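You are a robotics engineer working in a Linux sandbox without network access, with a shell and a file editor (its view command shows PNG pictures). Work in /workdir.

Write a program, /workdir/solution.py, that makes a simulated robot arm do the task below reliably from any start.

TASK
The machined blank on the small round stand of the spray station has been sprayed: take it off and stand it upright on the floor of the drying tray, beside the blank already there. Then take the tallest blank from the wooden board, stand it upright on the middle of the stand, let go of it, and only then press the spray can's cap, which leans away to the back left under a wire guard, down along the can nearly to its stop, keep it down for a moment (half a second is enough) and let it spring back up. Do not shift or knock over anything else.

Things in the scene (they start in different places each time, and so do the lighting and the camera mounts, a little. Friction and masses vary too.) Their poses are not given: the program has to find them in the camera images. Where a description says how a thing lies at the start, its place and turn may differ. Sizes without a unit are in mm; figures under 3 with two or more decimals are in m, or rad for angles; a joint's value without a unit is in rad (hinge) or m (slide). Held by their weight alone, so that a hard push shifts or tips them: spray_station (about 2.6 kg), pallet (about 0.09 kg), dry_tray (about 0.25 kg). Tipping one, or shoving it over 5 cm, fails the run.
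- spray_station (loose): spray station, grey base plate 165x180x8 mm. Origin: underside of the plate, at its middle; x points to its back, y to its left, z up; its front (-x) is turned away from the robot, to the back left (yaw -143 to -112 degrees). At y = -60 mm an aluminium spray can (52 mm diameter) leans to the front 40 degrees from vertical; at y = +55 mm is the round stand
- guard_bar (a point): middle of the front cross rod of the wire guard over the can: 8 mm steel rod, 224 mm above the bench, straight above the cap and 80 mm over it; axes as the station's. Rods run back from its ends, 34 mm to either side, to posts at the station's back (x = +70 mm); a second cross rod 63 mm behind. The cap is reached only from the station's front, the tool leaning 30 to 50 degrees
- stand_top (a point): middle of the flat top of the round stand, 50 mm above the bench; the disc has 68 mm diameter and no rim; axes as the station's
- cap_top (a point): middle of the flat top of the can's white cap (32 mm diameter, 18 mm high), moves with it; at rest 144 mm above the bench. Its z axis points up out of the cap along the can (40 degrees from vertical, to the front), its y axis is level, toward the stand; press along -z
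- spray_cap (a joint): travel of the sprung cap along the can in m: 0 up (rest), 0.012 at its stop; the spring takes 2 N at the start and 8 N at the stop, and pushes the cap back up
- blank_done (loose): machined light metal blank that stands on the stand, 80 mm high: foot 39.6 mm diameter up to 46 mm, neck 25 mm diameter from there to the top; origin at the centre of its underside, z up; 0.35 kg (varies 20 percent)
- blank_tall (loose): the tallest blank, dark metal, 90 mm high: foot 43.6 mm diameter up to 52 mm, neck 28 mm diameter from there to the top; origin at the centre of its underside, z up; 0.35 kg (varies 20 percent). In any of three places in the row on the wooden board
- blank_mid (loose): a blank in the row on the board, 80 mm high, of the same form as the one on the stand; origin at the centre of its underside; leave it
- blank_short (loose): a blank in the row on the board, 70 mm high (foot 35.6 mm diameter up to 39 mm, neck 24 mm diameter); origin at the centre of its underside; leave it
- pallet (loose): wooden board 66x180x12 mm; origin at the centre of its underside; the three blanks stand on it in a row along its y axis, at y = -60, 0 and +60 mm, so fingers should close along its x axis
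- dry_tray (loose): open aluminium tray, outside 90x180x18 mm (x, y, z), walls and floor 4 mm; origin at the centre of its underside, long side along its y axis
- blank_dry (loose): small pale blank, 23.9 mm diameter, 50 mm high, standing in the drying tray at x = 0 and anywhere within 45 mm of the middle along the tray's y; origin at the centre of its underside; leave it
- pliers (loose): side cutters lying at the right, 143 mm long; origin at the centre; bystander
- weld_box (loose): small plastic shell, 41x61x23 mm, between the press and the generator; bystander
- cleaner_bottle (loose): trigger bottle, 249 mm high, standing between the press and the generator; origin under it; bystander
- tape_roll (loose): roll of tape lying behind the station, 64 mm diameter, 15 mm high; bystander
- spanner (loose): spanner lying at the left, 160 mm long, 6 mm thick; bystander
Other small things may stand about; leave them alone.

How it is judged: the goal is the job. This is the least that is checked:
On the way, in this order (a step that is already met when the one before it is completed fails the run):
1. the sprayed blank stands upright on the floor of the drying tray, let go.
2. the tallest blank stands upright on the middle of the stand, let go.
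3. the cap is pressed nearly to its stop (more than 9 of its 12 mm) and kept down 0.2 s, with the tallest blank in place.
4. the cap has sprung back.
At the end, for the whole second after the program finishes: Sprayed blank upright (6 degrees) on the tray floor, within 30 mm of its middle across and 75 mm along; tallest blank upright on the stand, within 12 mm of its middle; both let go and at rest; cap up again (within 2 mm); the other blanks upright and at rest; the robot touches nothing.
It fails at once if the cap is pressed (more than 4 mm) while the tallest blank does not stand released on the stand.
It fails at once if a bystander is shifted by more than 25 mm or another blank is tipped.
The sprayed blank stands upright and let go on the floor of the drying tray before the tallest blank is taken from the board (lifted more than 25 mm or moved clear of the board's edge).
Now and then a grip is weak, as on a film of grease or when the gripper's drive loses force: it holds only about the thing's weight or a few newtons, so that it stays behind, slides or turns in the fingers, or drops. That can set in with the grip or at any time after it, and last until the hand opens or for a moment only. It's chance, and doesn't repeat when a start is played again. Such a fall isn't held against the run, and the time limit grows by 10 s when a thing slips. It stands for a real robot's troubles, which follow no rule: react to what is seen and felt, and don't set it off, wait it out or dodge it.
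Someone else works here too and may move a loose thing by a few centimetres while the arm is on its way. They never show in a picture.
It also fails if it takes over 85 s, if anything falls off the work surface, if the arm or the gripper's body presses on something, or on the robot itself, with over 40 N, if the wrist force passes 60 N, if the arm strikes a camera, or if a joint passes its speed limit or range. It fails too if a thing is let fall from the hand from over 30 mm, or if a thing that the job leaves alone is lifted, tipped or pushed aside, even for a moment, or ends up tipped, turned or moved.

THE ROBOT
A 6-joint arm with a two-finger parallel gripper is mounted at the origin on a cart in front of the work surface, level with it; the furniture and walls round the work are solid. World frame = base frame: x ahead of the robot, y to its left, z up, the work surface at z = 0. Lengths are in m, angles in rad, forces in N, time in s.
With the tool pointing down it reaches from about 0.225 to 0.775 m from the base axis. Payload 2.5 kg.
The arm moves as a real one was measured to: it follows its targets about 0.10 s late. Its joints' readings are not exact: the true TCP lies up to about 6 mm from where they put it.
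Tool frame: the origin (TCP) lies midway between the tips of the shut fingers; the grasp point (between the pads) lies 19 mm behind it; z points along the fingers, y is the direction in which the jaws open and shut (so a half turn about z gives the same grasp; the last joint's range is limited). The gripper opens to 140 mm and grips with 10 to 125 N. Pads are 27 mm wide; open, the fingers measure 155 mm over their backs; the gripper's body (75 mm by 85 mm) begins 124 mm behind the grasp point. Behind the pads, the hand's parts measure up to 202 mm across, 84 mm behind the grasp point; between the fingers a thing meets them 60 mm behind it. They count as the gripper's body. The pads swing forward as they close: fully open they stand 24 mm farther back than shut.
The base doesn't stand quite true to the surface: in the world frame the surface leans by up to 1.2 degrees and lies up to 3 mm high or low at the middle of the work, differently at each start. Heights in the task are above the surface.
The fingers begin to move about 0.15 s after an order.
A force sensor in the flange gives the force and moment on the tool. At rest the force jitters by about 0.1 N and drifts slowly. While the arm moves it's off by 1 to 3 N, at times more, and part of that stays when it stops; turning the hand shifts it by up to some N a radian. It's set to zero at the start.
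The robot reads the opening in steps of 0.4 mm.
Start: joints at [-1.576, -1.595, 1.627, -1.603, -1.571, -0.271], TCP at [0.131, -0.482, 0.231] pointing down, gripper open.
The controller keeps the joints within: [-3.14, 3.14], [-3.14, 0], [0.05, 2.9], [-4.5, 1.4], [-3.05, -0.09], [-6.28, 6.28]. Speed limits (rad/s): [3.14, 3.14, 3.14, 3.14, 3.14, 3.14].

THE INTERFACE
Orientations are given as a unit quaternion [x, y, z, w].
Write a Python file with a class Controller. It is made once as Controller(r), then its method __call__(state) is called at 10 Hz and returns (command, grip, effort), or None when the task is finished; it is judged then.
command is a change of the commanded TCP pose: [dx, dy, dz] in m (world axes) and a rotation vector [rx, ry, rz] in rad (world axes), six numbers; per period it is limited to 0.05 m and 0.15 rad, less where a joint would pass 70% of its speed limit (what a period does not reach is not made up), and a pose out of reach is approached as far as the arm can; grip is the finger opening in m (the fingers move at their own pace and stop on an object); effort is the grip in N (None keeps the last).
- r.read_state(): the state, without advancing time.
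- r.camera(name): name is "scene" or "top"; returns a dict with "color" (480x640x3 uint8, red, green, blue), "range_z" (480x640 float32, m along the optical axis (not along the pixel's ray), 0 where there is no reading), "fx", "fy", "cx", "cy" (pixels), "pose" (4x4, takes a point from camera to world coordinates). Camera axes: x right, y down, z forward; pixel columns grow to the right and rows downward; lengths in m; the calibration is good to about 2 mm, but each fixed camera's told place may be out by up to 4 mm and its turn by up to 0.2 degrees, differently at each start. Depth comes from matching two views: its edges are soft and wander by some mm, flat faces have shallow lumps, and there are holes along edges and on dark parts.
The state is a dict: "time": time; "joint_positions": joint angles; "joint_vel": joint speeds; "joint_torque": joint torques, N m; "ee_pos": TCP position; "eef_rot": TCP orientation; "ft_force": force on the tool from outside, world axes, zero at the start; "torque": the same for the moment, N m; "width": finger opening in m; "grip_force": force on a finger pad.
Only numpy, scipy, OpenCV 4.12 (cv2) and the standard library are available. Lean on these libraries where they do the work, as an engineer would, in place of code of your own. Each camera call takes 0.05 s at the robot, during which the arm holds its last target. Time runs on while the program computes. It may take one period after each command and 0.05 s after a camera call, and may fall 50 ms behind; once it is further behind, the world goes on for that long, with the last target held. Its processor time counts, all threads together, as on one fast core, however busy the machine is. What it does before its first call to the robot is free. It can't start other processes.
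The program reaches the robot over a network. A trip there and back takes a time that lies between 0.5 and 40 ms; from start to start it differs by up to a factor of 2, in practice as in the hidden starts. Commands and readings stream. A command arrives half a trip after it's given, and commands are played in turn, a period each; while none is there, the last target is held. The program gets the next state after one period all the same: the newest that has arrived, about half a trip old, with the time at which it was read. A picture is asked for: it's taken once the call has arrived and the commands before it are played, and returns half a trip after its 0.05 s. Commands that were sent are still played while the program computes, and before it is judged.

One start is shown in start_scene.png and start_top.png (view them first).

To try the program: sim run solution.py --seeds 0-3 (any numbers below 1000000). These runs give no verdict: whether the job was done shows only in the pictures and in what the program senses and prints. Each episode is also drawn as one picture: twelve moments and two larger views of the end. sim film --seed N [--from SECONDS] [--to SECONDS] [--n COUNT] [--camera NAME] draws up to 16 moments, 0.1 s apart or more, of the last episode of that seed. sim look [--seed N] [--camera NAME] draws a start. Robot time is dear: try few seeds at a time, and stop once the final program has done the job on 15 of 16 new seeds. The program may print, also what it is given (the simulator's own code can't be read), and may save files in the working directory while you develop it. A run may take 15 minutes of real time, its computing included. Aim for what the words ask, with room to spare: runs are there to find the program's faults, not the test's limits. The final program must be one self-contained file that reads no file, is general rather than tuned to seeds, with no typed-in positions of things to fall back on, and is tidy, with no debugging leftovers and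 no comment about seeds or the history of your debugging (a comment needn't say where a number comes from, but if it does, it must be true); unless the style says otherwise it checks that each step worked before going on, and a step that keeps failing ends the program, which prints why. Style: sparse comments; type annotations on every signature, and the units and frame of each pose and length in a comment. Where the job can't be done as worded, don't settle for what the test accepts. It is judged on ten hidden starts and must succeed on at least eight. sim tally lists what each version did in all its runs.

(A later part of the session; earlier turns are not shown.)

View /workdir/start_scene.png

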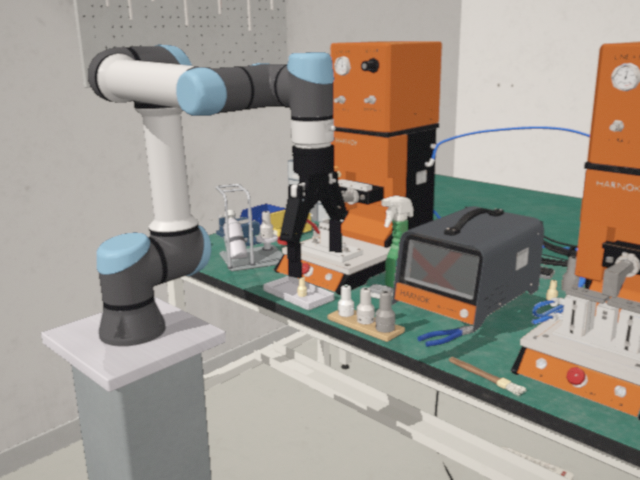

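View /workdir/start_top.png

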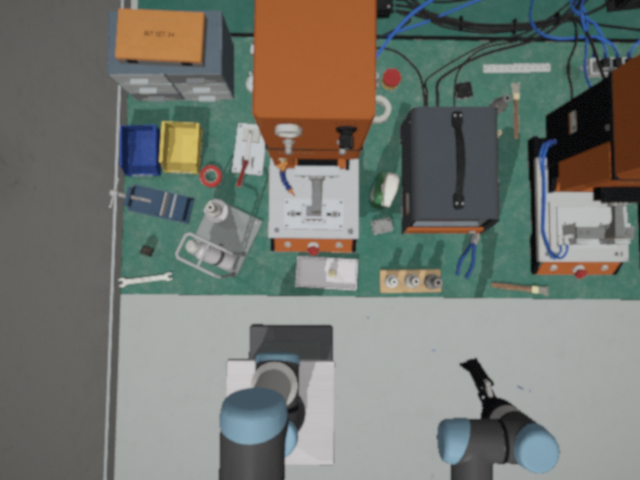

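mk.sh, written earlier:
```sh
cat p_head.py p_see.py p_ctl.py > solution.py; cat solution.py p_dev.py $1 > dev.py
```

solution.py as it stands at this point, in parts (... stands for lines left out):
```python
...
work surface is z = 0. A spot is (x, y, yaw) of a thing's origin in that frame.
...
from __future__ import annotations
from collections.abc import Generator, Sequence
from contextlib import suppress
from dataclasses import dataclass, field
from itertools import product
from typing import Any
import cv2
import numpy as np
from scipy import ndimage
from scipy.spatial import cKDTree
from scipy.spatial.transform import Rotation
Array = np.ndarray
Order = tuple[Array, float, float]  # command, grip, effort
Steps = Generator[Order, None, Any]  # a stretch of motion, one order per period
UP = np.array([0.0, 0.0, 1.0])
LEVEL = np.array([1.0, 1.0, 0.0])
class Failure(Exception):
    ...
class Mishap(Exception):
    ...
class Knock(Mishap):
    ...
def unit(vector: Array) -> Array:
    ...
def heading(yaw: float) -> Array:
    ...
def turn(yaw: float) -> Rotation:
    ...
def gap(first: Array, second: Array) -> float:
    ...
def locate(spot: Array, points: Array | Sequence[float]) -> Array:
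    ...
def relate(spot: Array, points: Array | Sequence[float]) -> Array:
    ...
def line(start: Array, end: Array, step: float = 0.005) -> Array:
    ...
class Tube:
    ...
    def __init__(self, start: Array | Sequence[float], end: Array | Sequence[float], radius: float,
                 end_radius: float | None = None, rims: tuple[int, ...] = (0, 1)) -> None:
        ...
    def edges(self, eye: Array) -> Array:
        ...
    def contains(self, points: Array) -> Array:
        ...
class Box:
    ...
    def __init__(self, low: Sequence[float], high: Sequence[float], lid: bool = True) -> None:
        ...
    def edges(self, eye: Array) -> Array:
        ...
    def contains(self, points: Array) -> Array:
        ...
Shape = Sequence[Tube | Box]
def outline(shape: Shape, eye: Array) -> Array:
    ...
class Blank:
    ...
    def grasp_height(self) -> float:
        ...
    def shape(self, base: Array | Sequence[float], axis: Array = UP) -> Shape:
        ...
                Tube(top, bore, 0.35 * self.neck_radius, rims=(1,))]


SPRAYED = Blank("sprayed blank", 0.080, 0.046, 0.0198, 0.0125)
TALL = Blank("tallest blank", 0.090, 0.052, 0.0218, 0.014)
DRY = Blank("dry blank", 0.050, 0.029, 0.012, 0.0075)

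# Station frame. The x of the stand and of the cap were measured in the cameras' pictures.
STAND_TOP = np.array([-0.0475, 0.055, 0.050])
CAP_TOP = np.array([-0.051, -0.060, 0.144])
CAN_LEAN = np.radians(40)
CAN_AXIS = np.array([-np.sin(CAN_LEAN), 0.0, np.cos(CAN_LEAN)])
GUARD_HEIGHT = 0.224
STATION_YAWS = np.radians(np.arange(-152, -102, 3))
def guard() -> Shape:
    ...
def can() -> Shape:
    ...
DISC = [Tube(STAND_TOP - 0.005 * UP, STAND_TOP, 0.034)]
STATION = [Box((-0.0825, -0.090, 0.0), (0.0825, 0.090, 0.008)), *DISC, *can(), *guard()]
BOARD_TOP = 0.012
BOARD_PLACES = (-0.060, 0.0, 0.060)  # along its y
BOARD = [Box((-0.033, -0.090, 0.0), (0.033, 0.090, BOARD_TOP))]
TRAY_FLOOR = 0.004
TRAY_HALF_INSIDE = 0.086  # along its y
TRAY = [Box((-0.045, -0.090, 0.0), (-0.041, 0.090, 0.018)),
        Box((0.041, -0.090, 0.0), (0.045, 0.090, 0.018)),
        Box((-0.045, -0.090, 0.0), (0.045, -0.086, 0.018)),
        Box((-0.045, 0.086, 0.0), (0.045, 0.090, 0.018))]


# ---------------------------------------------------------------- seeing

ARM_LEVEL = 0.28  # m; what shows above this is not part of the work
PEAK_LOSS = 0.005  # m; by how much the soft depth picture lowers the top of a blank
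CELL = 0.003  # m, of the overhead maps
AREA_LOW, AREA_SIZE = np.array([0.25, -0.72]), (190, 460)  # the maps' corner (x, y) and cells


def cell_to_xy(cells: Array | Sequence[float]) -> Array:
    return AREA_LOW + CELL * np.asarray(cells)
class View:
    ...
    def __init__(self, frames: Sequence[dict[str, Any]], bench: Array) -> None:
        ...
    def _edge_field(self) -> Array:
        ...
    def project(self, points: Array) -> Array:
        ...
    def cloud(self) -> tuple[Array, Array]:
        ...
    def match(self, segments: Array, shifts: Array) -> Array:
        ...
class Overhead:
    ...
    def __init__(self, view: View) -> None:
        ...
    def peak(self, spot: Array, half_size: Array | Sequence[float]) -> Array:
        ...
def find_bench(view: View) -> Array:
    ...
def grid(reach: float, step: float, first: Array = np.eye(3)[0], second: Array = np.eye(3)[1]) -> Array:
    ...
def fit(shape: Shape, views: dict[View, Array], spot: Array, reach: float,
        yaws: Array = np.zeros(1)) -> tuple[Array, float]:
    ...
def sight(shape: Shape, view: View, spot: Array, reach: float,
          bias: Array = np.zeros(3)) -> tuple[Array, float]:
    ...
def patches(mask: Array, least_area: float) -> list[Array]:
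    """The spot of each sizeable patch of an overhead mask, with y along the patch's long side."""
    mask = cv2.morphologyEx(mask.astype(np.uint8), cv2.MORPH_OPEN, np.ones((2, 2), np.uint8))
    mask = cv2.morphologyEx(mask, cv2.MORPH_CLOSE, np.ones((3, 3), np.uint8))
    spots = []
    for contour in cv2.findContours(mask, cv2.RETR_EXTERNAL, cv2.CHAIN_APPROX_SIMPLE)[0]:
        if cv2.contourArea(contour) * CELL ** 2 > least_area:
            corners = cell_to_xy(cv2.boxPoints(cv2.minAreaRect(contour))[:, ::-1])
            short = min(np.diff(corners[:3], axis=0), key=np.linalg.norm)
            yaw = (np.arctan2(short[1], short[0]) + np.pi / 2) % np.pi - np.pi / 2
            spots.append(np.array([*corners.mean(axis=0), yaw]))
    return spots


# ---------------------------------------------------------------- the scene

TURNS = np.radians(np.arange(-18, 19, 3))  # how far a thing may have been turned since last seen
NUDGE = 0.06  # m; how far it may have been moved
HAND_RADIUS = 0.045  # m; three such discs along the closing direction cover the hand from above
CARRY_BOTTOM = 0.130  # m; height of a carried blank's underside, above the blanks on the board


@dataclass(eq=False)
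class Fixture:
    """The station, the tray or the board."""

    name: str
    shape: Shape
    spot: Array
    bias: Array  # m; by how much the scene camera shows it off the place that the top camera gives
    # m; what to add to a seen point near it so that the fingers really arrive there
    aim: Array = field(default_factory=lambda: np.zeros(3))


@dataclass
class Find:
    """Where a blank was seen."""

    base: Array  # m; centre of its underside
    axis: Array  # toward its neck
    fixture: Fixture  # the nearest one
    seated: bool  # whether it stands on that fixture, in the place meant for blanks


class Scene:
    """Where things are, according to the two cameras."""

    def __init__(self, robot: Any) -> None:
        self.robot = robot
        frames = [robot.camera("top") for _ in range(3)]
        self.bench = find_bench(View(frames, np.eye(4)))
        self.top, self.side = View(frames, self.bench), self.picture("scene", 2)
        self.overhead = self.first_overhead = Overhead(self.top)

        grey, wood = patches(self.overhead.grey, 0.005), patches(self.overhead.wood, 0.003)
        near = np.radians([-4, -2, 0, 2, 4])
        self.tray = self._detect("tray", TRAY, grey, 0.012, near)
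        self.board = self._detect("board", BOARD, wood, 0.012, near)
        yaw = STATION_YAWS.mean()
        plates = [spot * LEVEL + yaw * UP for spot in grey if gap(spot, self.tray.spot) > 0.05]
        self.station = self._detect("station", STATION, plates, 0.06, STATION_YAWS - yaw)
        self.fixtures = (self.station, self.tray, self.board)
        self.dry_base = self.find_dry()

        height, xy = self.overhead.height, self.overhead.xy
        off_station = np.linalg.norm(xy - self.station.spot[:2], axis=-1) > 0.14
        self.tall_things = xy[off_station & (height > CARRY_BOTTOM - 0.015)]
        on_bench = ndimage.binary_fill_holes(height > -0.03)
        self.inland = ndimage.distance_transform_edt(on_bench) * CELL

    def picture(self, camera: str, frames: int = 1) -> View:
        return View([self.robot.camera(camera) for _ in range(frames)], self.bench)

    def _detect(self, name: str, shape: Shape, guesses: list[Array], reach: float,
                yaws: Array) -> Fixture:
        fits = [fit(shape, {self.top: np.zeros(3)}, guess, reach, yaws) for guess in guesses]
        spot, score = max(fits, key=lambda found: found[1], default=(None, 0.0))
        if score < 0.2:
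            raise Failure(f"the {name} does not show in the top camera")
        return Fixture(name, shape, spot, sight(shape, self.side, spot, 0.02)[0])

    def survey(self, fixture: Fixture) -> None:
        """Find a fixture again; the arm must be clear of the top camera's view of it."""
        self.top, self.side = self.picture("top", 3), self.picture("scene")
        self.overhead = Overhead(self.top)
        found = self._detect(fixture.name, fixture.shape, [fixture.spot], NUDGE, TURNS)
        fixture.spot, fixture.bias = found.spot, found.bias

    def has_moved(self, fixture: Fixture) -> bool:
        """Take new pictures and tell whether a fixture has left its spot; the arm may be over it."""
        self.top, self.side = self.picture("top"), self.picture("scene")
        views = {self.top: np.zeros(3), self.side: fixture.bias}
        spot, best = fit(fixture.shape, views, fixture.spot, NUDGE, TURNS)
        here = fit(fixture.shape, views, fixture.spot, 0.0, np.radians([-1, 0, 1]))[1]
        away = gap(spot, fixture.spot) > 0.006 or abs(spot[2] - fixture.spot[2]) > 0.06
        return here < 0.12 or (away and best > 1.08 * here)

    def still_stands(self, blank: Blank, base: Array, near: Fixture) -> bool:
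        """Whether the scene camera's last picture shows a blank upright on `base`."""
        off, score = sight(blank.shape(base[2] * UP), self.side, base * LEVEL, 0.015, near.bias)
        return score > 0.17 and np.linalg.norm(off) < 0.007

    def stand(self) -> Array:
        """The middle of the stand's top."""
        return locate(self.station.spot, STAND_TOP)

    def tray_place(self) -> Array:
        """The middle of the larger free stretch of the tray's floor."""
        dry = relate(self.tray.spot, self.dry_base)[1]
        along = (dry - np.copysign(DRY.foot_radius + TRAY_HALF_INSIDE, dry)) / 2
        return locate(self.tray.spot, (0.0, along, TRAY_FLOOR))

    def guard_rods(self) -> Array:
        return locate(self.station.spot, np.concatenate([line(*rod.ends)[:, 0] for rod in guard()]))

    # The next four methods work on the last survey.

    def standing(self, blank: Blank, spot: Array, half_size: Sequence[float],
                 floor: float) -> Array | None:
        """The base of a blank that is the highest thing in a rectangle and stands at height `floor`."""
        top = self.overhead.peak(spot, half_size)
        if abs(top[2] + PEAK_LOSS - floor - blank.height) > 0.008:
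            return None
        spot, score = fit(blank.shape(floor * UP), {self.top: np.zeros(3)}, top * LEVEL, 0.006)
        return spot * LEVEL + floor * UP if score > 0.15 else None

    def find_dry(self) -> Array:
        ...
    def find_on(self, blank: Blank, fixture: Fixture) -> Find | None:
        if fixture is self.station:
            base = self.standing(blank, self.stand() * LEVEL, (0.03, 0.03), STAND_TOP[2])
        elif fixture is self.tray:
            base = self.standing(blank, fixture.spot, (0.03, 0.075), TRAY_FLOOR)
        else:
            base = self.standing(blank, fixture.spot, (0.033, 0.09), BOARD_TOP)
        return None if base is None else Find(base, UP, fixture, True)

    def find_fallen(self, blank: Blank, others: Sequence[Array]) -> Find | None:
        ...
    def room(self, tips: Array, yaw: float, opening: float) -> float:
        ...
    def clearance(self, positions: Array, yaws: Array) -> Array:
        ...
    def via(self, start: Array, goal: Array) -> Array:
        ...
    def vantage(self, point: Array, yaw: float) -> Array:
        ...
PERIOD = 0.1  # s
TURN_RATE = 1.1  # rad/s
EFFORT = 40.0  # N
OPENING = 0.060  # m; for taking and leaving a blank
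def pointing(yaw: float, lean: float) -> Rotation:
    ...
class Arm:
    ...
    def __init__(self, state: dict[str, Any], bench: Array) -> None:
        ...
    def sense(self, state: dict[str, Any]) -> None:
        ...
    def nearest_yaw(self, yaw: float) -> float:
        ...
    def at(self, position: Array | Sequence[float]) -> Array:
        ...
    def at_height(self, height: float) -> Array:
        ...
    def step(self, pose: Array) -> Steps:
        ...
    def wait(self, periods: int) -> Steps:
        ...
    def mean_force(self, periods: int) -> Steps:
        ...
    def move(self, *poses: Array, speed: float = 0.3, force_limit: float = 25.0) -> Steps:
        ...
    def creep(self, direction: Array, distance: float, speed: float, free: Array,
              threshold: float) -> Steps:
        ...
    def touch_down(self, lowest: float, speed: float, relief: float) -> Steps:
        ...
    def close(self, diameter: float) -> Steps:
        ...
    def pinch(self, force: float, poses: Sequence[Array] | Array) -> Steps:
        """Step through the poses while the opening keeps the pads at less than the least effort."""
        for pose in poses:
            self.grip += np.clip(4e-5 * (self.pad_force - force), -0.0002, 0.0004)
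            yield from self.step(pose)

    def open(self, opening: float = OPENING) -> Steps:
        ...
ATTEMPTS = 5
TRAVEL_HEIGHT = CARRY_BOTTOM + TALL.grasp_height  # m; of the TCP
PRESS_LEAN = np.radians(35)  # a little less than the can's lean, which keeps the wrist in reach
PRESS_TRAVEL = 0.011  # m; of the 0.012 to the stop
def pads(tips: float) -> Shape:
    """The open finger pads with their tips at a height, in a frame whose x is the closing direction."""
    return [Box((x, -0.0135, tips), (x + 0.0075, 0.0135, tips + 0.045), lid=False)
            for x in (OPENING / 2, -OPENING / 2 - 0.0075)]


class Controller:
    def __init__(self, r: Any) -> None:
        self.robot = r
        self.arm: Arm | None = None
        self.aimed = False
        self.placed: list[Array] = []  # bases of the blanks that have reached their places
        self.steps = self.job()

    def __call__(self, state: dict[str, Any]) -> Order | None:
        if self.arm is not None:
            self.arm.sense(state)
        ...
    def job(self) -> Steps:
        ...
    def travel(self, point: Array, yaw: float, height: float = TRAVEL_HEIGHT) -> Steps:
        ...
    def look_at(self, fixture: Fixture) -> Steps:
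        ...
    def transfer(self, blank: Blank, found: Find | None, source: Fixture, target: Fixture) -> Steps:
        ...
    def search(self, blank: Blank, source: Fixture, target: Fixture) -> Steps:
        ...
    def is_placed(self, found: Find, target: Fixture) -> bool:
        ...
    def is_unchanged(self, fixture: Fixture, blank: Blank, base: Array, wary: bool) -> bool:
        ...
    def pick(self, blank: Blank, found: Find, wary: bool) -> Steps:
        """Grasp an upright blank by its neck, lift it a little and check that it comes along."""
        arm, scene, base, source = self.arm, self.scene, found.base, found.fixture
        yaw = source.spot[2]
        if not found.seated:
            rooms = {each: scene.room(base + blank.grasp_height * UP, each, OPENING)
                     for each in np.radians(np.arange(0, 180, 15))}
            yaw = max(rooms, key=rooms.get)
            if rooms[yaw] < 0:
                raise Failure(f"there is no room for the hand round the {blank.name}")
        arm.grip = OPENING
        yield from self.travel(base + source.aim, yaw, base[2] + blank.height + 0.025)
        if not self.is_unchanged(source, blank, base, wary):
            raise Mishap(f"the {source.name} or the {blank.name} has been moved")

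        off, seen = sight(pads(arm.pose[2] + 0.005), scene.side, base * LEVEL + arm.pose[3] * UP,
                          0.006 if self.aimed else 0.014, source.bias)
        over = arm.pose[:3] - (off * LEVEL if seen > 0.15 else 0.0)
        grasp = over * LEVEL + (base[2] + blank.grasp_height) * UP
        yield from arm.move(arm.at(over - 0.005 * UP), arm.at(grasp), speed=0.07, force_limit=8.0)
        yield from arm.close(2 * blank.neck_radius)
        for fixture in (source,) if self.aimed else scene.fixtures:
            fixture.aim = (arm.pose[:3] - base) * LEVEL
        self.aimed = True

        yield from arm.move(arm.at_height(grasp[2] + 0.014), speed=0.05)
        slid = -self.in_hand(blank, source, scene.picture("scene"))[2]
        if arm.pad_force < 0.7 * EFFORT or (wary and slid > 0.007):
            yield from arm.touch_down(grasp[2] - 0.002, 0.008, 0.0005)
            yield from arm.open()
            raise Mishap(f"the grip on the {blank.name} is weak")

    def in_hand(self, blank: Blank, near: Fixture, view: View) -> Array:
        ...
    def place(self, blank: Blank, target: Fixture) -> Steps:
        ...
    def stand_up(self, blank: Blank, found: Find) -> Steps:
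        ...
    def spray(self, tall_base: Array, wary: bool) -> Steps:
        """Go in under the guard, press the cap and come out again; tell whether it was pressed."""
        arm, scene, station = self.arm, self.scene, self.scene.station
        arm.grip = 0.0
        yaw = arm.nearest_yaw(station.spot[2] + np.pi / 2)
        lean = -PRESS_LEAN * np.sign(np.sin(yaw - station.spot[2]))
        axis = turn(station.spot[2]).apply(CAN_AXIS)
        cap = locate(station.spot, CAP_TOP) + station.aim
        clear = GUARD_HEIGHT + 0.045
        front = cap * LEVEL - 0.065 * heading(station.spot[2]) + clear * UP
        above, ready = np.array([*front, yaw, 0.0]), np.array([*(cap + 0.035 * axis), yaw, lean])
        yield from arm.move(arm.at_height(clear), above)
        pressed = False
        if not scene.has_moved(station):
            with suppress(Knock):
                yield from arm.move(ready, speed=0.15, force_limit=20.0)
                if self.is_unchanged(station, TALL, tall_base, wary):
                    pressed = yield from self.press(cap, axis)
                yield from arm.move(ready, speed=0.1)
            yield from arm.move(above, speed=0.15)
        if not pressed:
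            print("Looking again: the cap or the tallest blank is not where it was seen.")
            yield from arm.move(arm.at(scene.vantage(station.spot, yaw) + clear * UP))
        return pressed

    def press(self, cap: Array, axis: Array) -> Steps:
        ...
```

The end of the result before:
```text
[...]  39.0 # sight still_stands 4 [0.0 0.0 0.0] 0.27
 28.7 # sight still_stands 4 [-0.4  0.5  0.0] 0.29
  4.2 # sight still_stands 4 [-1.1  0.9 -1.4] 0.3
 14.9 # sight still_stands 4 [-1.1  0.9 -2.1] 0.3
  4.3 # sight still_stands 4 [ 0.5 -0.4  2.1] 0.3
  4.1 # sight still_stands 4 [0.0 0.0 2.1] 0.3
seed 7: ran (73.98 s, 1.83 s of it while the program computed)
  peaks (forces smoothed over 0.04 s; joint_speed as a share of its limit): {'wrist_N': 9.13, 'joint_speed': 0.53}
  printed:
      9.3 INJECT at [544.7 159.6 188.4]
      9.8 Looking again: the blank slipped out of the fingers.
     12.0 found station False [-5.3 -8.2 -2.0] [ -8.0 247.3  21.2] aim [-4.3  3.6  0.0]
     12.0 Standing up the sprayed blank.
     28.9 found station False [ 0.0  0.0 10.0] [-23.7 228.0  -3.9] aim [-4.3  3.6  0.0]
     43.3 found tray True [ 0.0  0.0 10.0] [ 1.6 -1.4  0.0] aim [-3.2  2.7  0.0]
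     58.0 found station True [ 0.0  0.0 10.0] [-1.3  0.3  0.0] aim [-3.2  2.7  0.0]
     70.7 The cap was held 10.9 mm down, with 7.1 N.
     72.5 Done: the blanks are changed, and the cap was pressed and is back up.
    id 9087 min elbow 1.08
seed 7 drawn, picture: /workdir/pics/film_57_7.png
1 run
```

```bash
cd /workdir; python3 - <<'E'
s=open('p_ctl.py').read()
def rep(a,b):
    global s
    assert s.count(a)==1,(a,s.count(a));s=s.replace(a,b)
rep('''    def standing(self, blank: Blank, spot: Array, half_size: Sequence[float],
                 floor: float) -> Array | None:''','''    def standing(self, blank: Blank, spot: Array, half_size: Sequence[float], floor: float,
                 tolerance: float = 0.012) -> Array | None:''')
rep("- blank.height) > 0.008:","- blank.height) > tolerance:")
rep("(0.033, 0.09), BOARD_TOP)","(0.033, 0.09), BOARD_TOP, tolerance=0.008)")
rep("    # The next four methods work on the last survey.\n\n","")
rep('''    """Where things are, according to the two cameras."""''','''    """Where things are, according to the two cameras. Searches work on the last survey."""''')
rep('''    def __init__(self, r: Any) -> None:
        self.robot = r
        self.arm: Arm | None = None
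        self.aimed = False
''','''    def __init__(self, r: Any) -> None:
        self.scene = Scene(r)
        self.arm = Arm(r.read_state(), self.scene.bench)
        self.aimed = False
''') if 0 else None
rep("        self.aimed = False\n","        self.aimed = False  # whether a grasp has measured the fixtures' aim yet\n")
rep('''        off, seen = sight(pads(arm''','''        # The scene camera centres the pads across its line of sight; touch does the rest.
        off, seen = sight(pads(arm''')
rep('''        """Go in under the guard, press the cap and come out again; tell whether it was pressed."""''','''        """Come down in front of the guard, press the cap and leave; tell whether it was pressed."""''')
rep('''        felt = []
''','''        felt = []  # on the way back the cap pushes on the fingers for as long as it follows them
''')
rep('''        """Step through the poses while the opening keeps the pads at less than the least effort."""''','''        """Step through the poses, holding a pad force below the least effort by way of the opening."""''')
open('p_ctl.py','w').write(s)
s=open('p_see.py').read()
rep("PEAK_LOSS = 0.005","PEAK_LOSS = 0.004")
rep("# Station frame. The x of the stand and of the cap were measured in the cameras' pictures.","# Each thing in its own frame, in m. The x of the stand and of the cap come from camera pictures.")
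open('p_see.py','w').write(s)
E
sh mk.sh; sed -n 1,330p solution.py; awk 'length>104' solution.py; wc -l solution.py
```

```bash
cd /workdir; sim run solution.py --seeds 100-107 | grep -v drawn
```

```text
"""Change the blank on the spray station's stand, then press the spray can's cap.

Lengths are in m, angles in rad, forces in N and times in s. Unless a comment says otherwise,
points and poses are in the bench frame: the robot's base frame, tilted and lifted so that the
work surface is z = 0. A spot is (x, y, yaw) of a thing's origin in that frame.
"""
from __future__ import annotations

from collections.abc import Generator, Sequence
from contextlib import suppress
from dataclasses import dataclass, field
from itertools import product
from typing import Any

import cv2
import numpy as np
from scipy import ndimage
from scipy.spatial import cKDTree
from scipy.spatial.transform import Rotation

Array = np.ndarray
Order = tuple[Array, float, float]  # command, grip, effort
Steps = Generator[Order, None, Any]  # a stretch of motion, one order per period
UP = np.array([0.0, 0.0, 1.0])
LEVEL = np.array([1.0, 1.0, 0.0])


class Failure(Exception):
    """A step did not work and cannot be made good."""


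class Mishap(Exception):
    """A step did not work, but can be tried again after a new look."""


class Knock(Mishap):
    """The hand, or what it holds, met something on its way."""


# ---------------------------------------------------------------- shapes

def unit(vector: Array) -> Array:
    return vector / np.linalg.norm(vector, axis=-1, keepdims=True)


def heading(yaw: float) -> Array:
    return np.array([np.cos(yaw), np.sin(yaw), 0.0])


def turn(yaw: float) -> Rotation:
    return Rotation.from_rotvec(yaw * UP)


def gap(first: Array, second: Array) -> float:
    """The level distance between two points or spots."""
    return float(np.linalg.norm(first[:2] - second[:2]))


def locate(spot: Array, points: Array | Sequence[float]) -> Array:
    """Points in a thing's frame -> bench frame."""
    return turn(spot[2]).apply(points) + [spot[0], spot[1], 0.0]


def relate(spot: Array, points: Array | Sequence[float]) -> Array:
    """Points in the bench frame -> a thing's frame."""
    return turn(-spot[2]).apply(np.subtract(points, [spot[0], spot[1], 0.0]))


def line(start: Array, end: Array, step: float = 0.005) -> Array:
    """Short segments (n, 2, 3) along a straight line."""
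    knots = np.linspace(start, end, max(2, round(np.linalg.norm(end - start) / step) + 1))
    return np.stack([knots[:-1], knots[1:]], axis=1)


class Tube:
    """A solid cylinder or cone between two points of its thing's frame."""

    def __init__(self, start: Array | Sequence[float], end: Array | Sequence[float], radius: float,
                 end_radius: float | None = None, rims: tuple[int, ...] = (0, 1)) -> None:
        """`rims` lists the ends (0 start, 1 end) whose circles show as edges."""
        self.ends = np.array([start, end])
        self.radii = np.array([radius, end_radius or radius])
        self.length = np.linalg.norm(self.ends[1] - self.ends[0])
        self.axis = unit(self.ends[1] - self.ends[0])
        self.rims = rims

    def edges(self, eye: Array) -> Array:
        side = unit(np.cross(self.axis, eye - self.ends[0]))
        angles = np.linspace(0, 2 * np.pi, 25)[:, None]
        circle = np.cos(angles) * side + np.sin(angles) * np.cross(self.axis, side)
        circle = np.stack([circle[:-1], circle[1:]], axis=1)
        flanks = [line(*(self.ends + sign * self.radii[:, None] * side)) for sign in (-1, 1)]
        return np.concatenate(flanks + [self.ends[i] + self.radii[i] * circle for i in self.rims])

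    def contains(self, points: Array) -> Array:
        offset = points - self.ends[0]
        along = offset @ self.axis
        radius = np.interp(along, [0, self.length], self.radii) - 0.0003
        return ((offset ** 2).sum(-1) - along ** 2 < radius ** 2) & (along > 0) & (along < self.length)


class Box:
    """A solid box between two corners of its thing's frame."""

    def __init__(self, low: Sequence[float], high: Sequence[float], lid: bool = True) -> None:
        """Without a `lid`, the edges round the top do not show."""
        self.low, self.high, self.lid = np.array(low), np.array(high), lid

    def edges(self, eye: Array) -> Array:
        corners = np.array(list(product(*zip(self.low, self.high))))
        return np.concatenate([line(a, b) for a in corners for b in corners
                               if (a < b).sum() == 1 and (a <= b).all()
                               and (self.lid or a[2] < self.high[2])])

    def contains(self, points: Array) -> Array:
        return ((points > self.low) & (points < self.high)).all(-1)


Shape = Sequence[Tube | Box]


def outline(shape: Shape, eye: Array) -> Array:
    """The edge segments (n, 2, 3) of a shape that show from `eye`; all in the shape's frame."""
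    segments = np.concatenate([part.edges(eye) for part in shape])
    middles = segments.mean(axis=1)
    rays = middles[:, None] + unit(eye - middles)[:, None] * np.geomspace(0.002, 0.12, 16)[:, None]
    hidden = np.any([part.contains(rays).any(axis=1) for part in shape], axis=0)
    return segments[~hidden]


@dataclass(frozen=True)
class Blank:
    name: str
    height: float  # m, as are the next three
    shoulder: float
    foot_radius: float
    neck_radius: float

    @property
    def grasp_height(self) -> float:
        """Of the finger tips above the underside."""
        return self.shoulder + 0.007

    def shape(self, base: Array | Sequence[float], axis: Array = UP) -> Shape:
        """Foot, cone, neck and bore, with the underside's centre at `base`."""
        base, waist, neck, top, bore = (base + share * self.height * axis
                                        for share in (0.0, 0.42, 0.58, 1.0, 1.001))
        return [Tube(base, waist, self.foot_radius),
                Tube(waist, neck, self.foot_radius, self.neck_radius, rims=()),
                Tube(neck, top, self.neck_radius - 0.001, rims=(1,)),
                Tube(top, bore, 0.35 * self.neck_radius, rims=(1,))]


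SPRAYED = Blank("sprayed blank", 0.080, 0.046, 0.0198, 0.0125)
TALL = Blank("tallest blank", 0.090, 0.052, 0.0218, 0.014)
DRY = Blank("dry blank", 0.050, 0.029, 0.012, 0.0075)

# Each thing in its own frame, in m. The x of the stand and of the cap come from camera pictures.
STAND_TOP = np.array([-0.0475, 0.055, 0.050])
CAP_TOP = np.array([-0.051, -0.060, 0.144])
CAN_LEAN = np.radians(40)
CAN_AXIS = np.array([-np.sin(CAN_LEAN), 0.0, np.cos(CAN_LEAN)])
GUARD_HEIGHT = 0.224
STATION_YAWS = np.radians(np.arange(-152, -102, 3))


def guard() -> Shape:
    front, sides = CAP_TOP[0], (CAP_TOP[1] - 0.034, CAP_TOP[1] + 0.034)
    rods = [((x, sides[0], GUARD_HEIGHT), (x, sides[1], GUARD_HEIGHT)) for x in (front, front + 0.063)]
    rods += [((0.070, y, GUARD_HEIGHT), end) for y in sides
             for end in ((front, y, GUARD_HEIGHT), (0.070, y, 0.008))]
    return [Tube(start, end, 0.004, rims=()) for start, end in rods]


def can() -> Shape:
    """Cap, body and the dark band round the body."""
    return [Tube(CAP_TOP - low * CAN_AXIS, CAP_TOP - high * CAN_AXIS, radius) for low, high, radius
            in ((0.018, 0.0, 0.016), (0.153, 0.042, 0.026), (0.106, 0.096, 0.0265))]


DISC = [Tube(STAND_TOP - 0.005 * UP, STAND_TOP, 0.034)]
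STATION = [Box((-0.0825, -0.090, 0.0), (0.0825, 0.090, 0.008)), *DISC, *can(), *guard()]
BOARD_TOP = 0.012
BOARD_PLACES = (-0.060, 0.0, 0.060)  # along its y
BOARD = [Box((-0.033, -0.090, 0.0), (0.033, 0.090, BOARD_TOP))]
TRAY_FLOOR = 0.004
TRAY_HALF_INSIDE = 0.086  # along its y
TRAY = [Box((-0.045, -0.090, 0.0), (-0.041, 0.090, 0.018)),
        Box((0.041, -0.090, 0.0), (0.045, 0.090, 0.018)),
        Box((-0.045, -0.090, 0.0), (0.045, -0.086, 0.018)),
        Box((-0.045, 0.086, 0.0), (0.045, 0.090, 0.018))]


# ---------------------------------------------------------------- seeing

ARM_LEVEL = 0.28  # m; what shows above this is not part of the work
PEAK_LOSS = 0.004  # m; by how much the soft depth picture lowers the top of a blank
CELL = 0.003  # m, of the overhead maps
AREA_LOW, AREA_SIZE = np.array([0.25, -0.72]), (190, 460)  # the maps' corner (x, y) and cells


def cell_to_xy(cells: Array | Sequence[float]) -> Array:
    return AREA_LOW + CELL * np.asarray(cells)


class View:
    """One camera's picture, averaged over some frames."""

    def __init__(self, frames: Sequence[dict[str, Any]], bench: Array) -> None:
        """`bench` (4x4) takes points from the bench frame to the base frame."""
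        first = frames[0]
        self.focal = np.array([first["fx"], first["fy"]])  # pixels
        self.centre = np.array([first["cx"], first["cy"]])  # pixels
        pose = np.linalg.inv(bench) @ first["pose"]
        self.axes, self.eye = pose[:3, :3], pose[:3, 3]
        self.color = sum(frame["color"].astype(np.float32) for frame in frames) / len(frames)
        readings = sum((frame["range_z"] > 0).astype(np.float32) for frame in frames)
        depth = sum(frame["range_z"] for frame in frames) / np.maximum(readings, 1)
        self.valid = readings > 0
        rows, columns = np.indices(depth.shape)
        rays = np.dstack([(columns - self.centre[0]) / self.focal[0],
                          (rows - self.centre[1]) / self.focal[1], np.ones(depth.shape)])
        self.points = (rays * depth[..., None]) @ self.axes.T + self.eye
        self.high = self.valid & (self.points[..., 2] > ARM_LEVEL)
        self.edges = self._edge_field()

    def _edge_field(self) -> Array:
        """Per pixel: edge strength (0 to 1) times cosine and sine of twice the edge's normal.

        Colour counts for more than brightness, so that shadows count for less.
        """
        mean = np.full((1, 3), 1 / 3)
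        light = cv2.transform(self.color, mean)[..., None]
        shaded = 0.6 * light + 450 * (self.color - light) / (light + 30)
        du, dv = (cv2.Scharr(shaded, cv2.CV_32F, *order, scale=1 / 32) for order in ((1, 0), (0, 1)))
        cosine, sine = cv2.transform(du * du - dv * dv, mean), cv2.transform(2 * du * dv, mean)
        slope = np.sqrt(cv2.magnitude(cosine, sine)) + 1e-3
        gain = 1 / (slope * (slope + 15))
        gain[ndimage.maximum_filter(self.high, 9)] = 0
        return cv2.merge([cosine * gain, sine * gain])

    def project(self, points: Array) -> Array:
        local = (points - self.eye) @ self.axes
        return local[..., :2] / local[..., 2:] * self.focal + self.centre

    def cloud(self) -> tuple[Array, Array]:
        """Points and their hue, saturation and value, less the smeared fringe of high things."""
        keep = self.high | (self.valid & ~ndimage.maximum_filter(self.high, 13))
        return self.points[keep], cv2.cvtColor(self.color, cv2.COLOR_RGB2HSV)[keep]

    def match(self, segments: Array, shifts: Array) -> Array:
        """How well the segments lie on edges (-1 to 1), for each of the shifts (n, 3)."""
        ends = self.project(segments)
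        step = ends[:, 1] - ends[:, 0]
        length = np.linalg.norm(step, axis=1)
        twice = 2 * np.arctan2(step[:, 1], step[:, 0])
        weights = -np.column_stack([np.cos(twice), np.sin(twice)]) * length[:, None] / length.sum()
        middles = segments.mean(axis=1)
        pixels = self.project(middles)
        per_metre = (self.project(middles + 0.01 * np.eye(3)[:, None]) - pixels) / 0.01
        where = shifts.astype(np.float32) @ per_metre.reshape(3, -1).astype(np.float32)
        where += pixels.ravel().astype(np.float32)
        found = cv2.remap(self.edges, where.reshape(len(shifts), -1, 2), None, cv2.INTER_LINEAR)
        return found.reshape(len(shifts), -1) @ weights.ravel().astype(np.float32)


class Overhead:
    """Maps of the bench from the top camera, indexed [x, y]: height and colour classes."""

    def __init__(self, view: View) -> None:
        points, hsv = view.cloud()
        cells = np.rint((points[:, :2] - AREA_LOW) / CELL).astype(int)
        keep = np.flatnonzero(((cells >= 0) & (cells < AREA_SIZE)).all(axis=1))
        keep = keep[np.argsort(points[keep, 2])]
        highest = np.full(AREA_SIZE, -1)
        highest[tuple(cells[keep].T)] = keep
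        hole, nearest = ndimage.distance_transform_edt(highest < 0, return_indices=True)
        highest = highest[tuple(nearest)]
        self.height = np.where(hole < 3, points[highest, 2], np.nan)
        self.xy = cell_to_xy(np.moveaxis(np.indices(AREA_SIZE), 0, -1))
        hue, saturation, _ = np.moveaxis(hsv[highest], -1, 0)
        low = np.abs(self.height - 0.01) < 0.025
        self.grey = low & (saturation < 0.2)
        self.wood = low & (np.abs(hue - 40) < 25) & (np.abs(saturation - 0.38) < 0.2)

    def peak(self, spot: Array, half_size: Array | Sequence[float]) -> Array:
        """The highest point in a rectangle about a spot."""
        smooth = ndimage.gaussian_filter(np.nan_to_num(self.height), 1.3)
        points = np.dstack([self.xy, smooth]).reshape(-1, 3)
        points = points[(np.abs(relate(spot, points)[:, :2]) < half_size).all(axis=1)]
        return points[points[:, 2].argmax()]


def find_bench(view: View) -> Array:
    """The bench frame (4x4, bench to base), from a view in the base frame of the green mat."""
    points, hsv = view.cloud()
    mat = (np.abs(hsv[:, 0] - 155) < 30) & (hsv[:, 1] > 0.2) & (np.abs(points[:, 2]) < 0.03)
    points = points[mat & (np.linalg.norm(points[:, :2], axis=1) < 0.85)]
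    if len(points) < 2000:
        raise Failure("the work surface does not show in the top camera")
    design = np.column_stack([points[:, :2], np.ones(len(points))])
    inliers = np.ones(len(points), bool)
    for tolerance in (0.008, 0.005, 0.005):
        plane = np.linalg.lstsq(design[inliers], points[inliers, 2], rcond=None)[0]
        inliers = np.abs(design @ plane - points[:, 2]) < tolerance
    bench = np.eye(4)
    bench[:3, :3] = Rotation.from_rotvec([plane[1], -plane[0], 0.0]).as_matrix()
    bench[2, 3] = plane[2]
    return bench


def grid(reach: float, step: float, first: Array = np.eye(3)[0], second: Array = np.eye(3)[1]) -> Array:
    """Shifts (n, 3) up to `reach` along two directions."""
    ticks = np.arange(-round(reach / step), round(reach / step) + 1) * step
    return (ticks[:, None, None] * first + ticks[:, None] * second).reshape(-1, 3)


def fit(shape: Shape, views: dict[View, Array], spot: Array, reach: float,
        yaws: Array = np.zeros(1)) -> tuple[Array, float]:
    """The spot within `reach` of a guess, turned by one of `yaws`, that best explains the edges
    in the views; and its score. Each view comes with the shift by which it shows things off."""
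    outlines = {view: outline(shape, relate(spot, view.eye)).reshape(-1, 3) for view in views}
    fine = np.radians([-1.0, -0.5, 0.0, 0.5, 1.0]) if len(yaws) > 1 else yaws
    for shifts, turns in ((grid(reach, 0.003), yaws), (grid(0.003, 0.001), 2 * fine),
                          (grid(0.001, 0.00033), fine)):
        scores = np.array([sum(view.match(locate(spot + yaw * UP, outlines[view]).reshape(-1, 2, 3),
                                          shifts + bias) for view, bias in views.items())
                           for yaw in turns])
        best_turn, best_shift = np.unravel_index(scores.argmax(), scores.shape)
        spot = spot + shifts[best_shift] + turns[best_turn] * UP
        unclear = ndimage.binary_dilation((now > 0.17) | (before > 0.17) | (before < -0.03), iterations=4)
        for fixture in sorted(scene.fixtures, key=lambda f: (f not in (source, target), gap(f.spot, hand))):
        yield from arm.pinch(4.5, np.linspace(arm.pose, arm.at_height(arm.pose[2] + blank.shoulder), 15))
944 solution.py
```

```text
seed 100: ran (48.32 s, 1.74 s of it while the program computed)
  peaks (forces smoothed over 0.04 s; joint_speed as a share of its limit): {'wrist_N': 11.09, 'joint_speed': 0.52}
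  printed:
    The cap was held 10.8 mm down, with 7.3 N.
    Done: the blanks are changed, and the cap was pressed and is back up.
seed 101: ran (48.18 s, 1.69 s of it while the program computed)
  peaks (forces smoothed over 0.04 s; joint_speed as a share of its limit): {'wrist_N': 12.66, 'joint_speed': 0.54}
  printed:
    The cap was held 10.7 mm down, with 7.7 N.
    Done: the blanks are changed, and the cap was pressed and is back up.
seed 102: ran (49.29 s, 1.77 s of it while the program computed)
  peaks (forces smoothed over 0.04 s; joint_speed as a share of its limit): {'wrist_N': 11.81, 'joint_speed': 0.52}
  printed:
    Looking again: something has been moved at the tray.
    The cap was held 10.7 mm down, with 7.1 N.
    Done: the blanks are changed, and the cap was pressed and is back up.
seed 103: ran (47.55 s, 1.68 s of it while the program computed)
  peaks (forces smoothed over 0.04 s; joint_speed as a share of its limit): {'wrist_N': 8.66, 'joint_speed': 0.34}
  printed:
    The cap was held 10.9 mm down, with 7.0 N.
    Done: the blanks are changed, and the cap was pressed and is back up.
seed 104: ran (56.32 s, 1.48 s of it while the program computed)
  peaks (forces smoothed over 0.04 s; joint_speed as a share of its limit): {'wrist_N': 13.72, 'joint_speed': 0.52}
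  printed:
    Looking again: the grip on the sprayed blank is weak.
    The cap was held 10.7 mm down, with 7.2 N.
    Done: the blanks are changed, and the cap was pressed and is back up.
seed 105: ran (55.78 s, 1.63 s of it while the program computed)
  peaks (forces smoothed over 0.04 s; joint_speed as a share of its limit): {'wrist_N': 11.04, 'joint_speed': 0.52}
  printed:
    Looking again: the grip on the tallest blank is weak.
    The cap was held 10.7 mm down, with 7.3 N.
    Done: the blanks are changed, and the cap was pressed and is back up.
seed 106: ran (47.09 s, 1.38 s of it while the program computed)
  peaks (forces smoothed over 0.04 s; joint_speed as a share of its limit): {'wrist_N': 11.49, 'joint_speed': 0.53}
  printed:
    The cap was held 10.7 mm down, with 7.5 N.
    Done: the blanks are changed, and the cap was pressed and is back up.
seed 107: ran (46.85 s, 1.57 s of it while the program computed)
  peaks (forces smoothed over 0.04 s; joint_speed as a share of its limit): {'wrist_N': 10.26, 'joint_speed': 0.53}
  printed:
    The cap was held 10.7 mm down, with 7.3 N.
    Done: the blanks are changed, and the cap was pressed and is back up.
8 run
```

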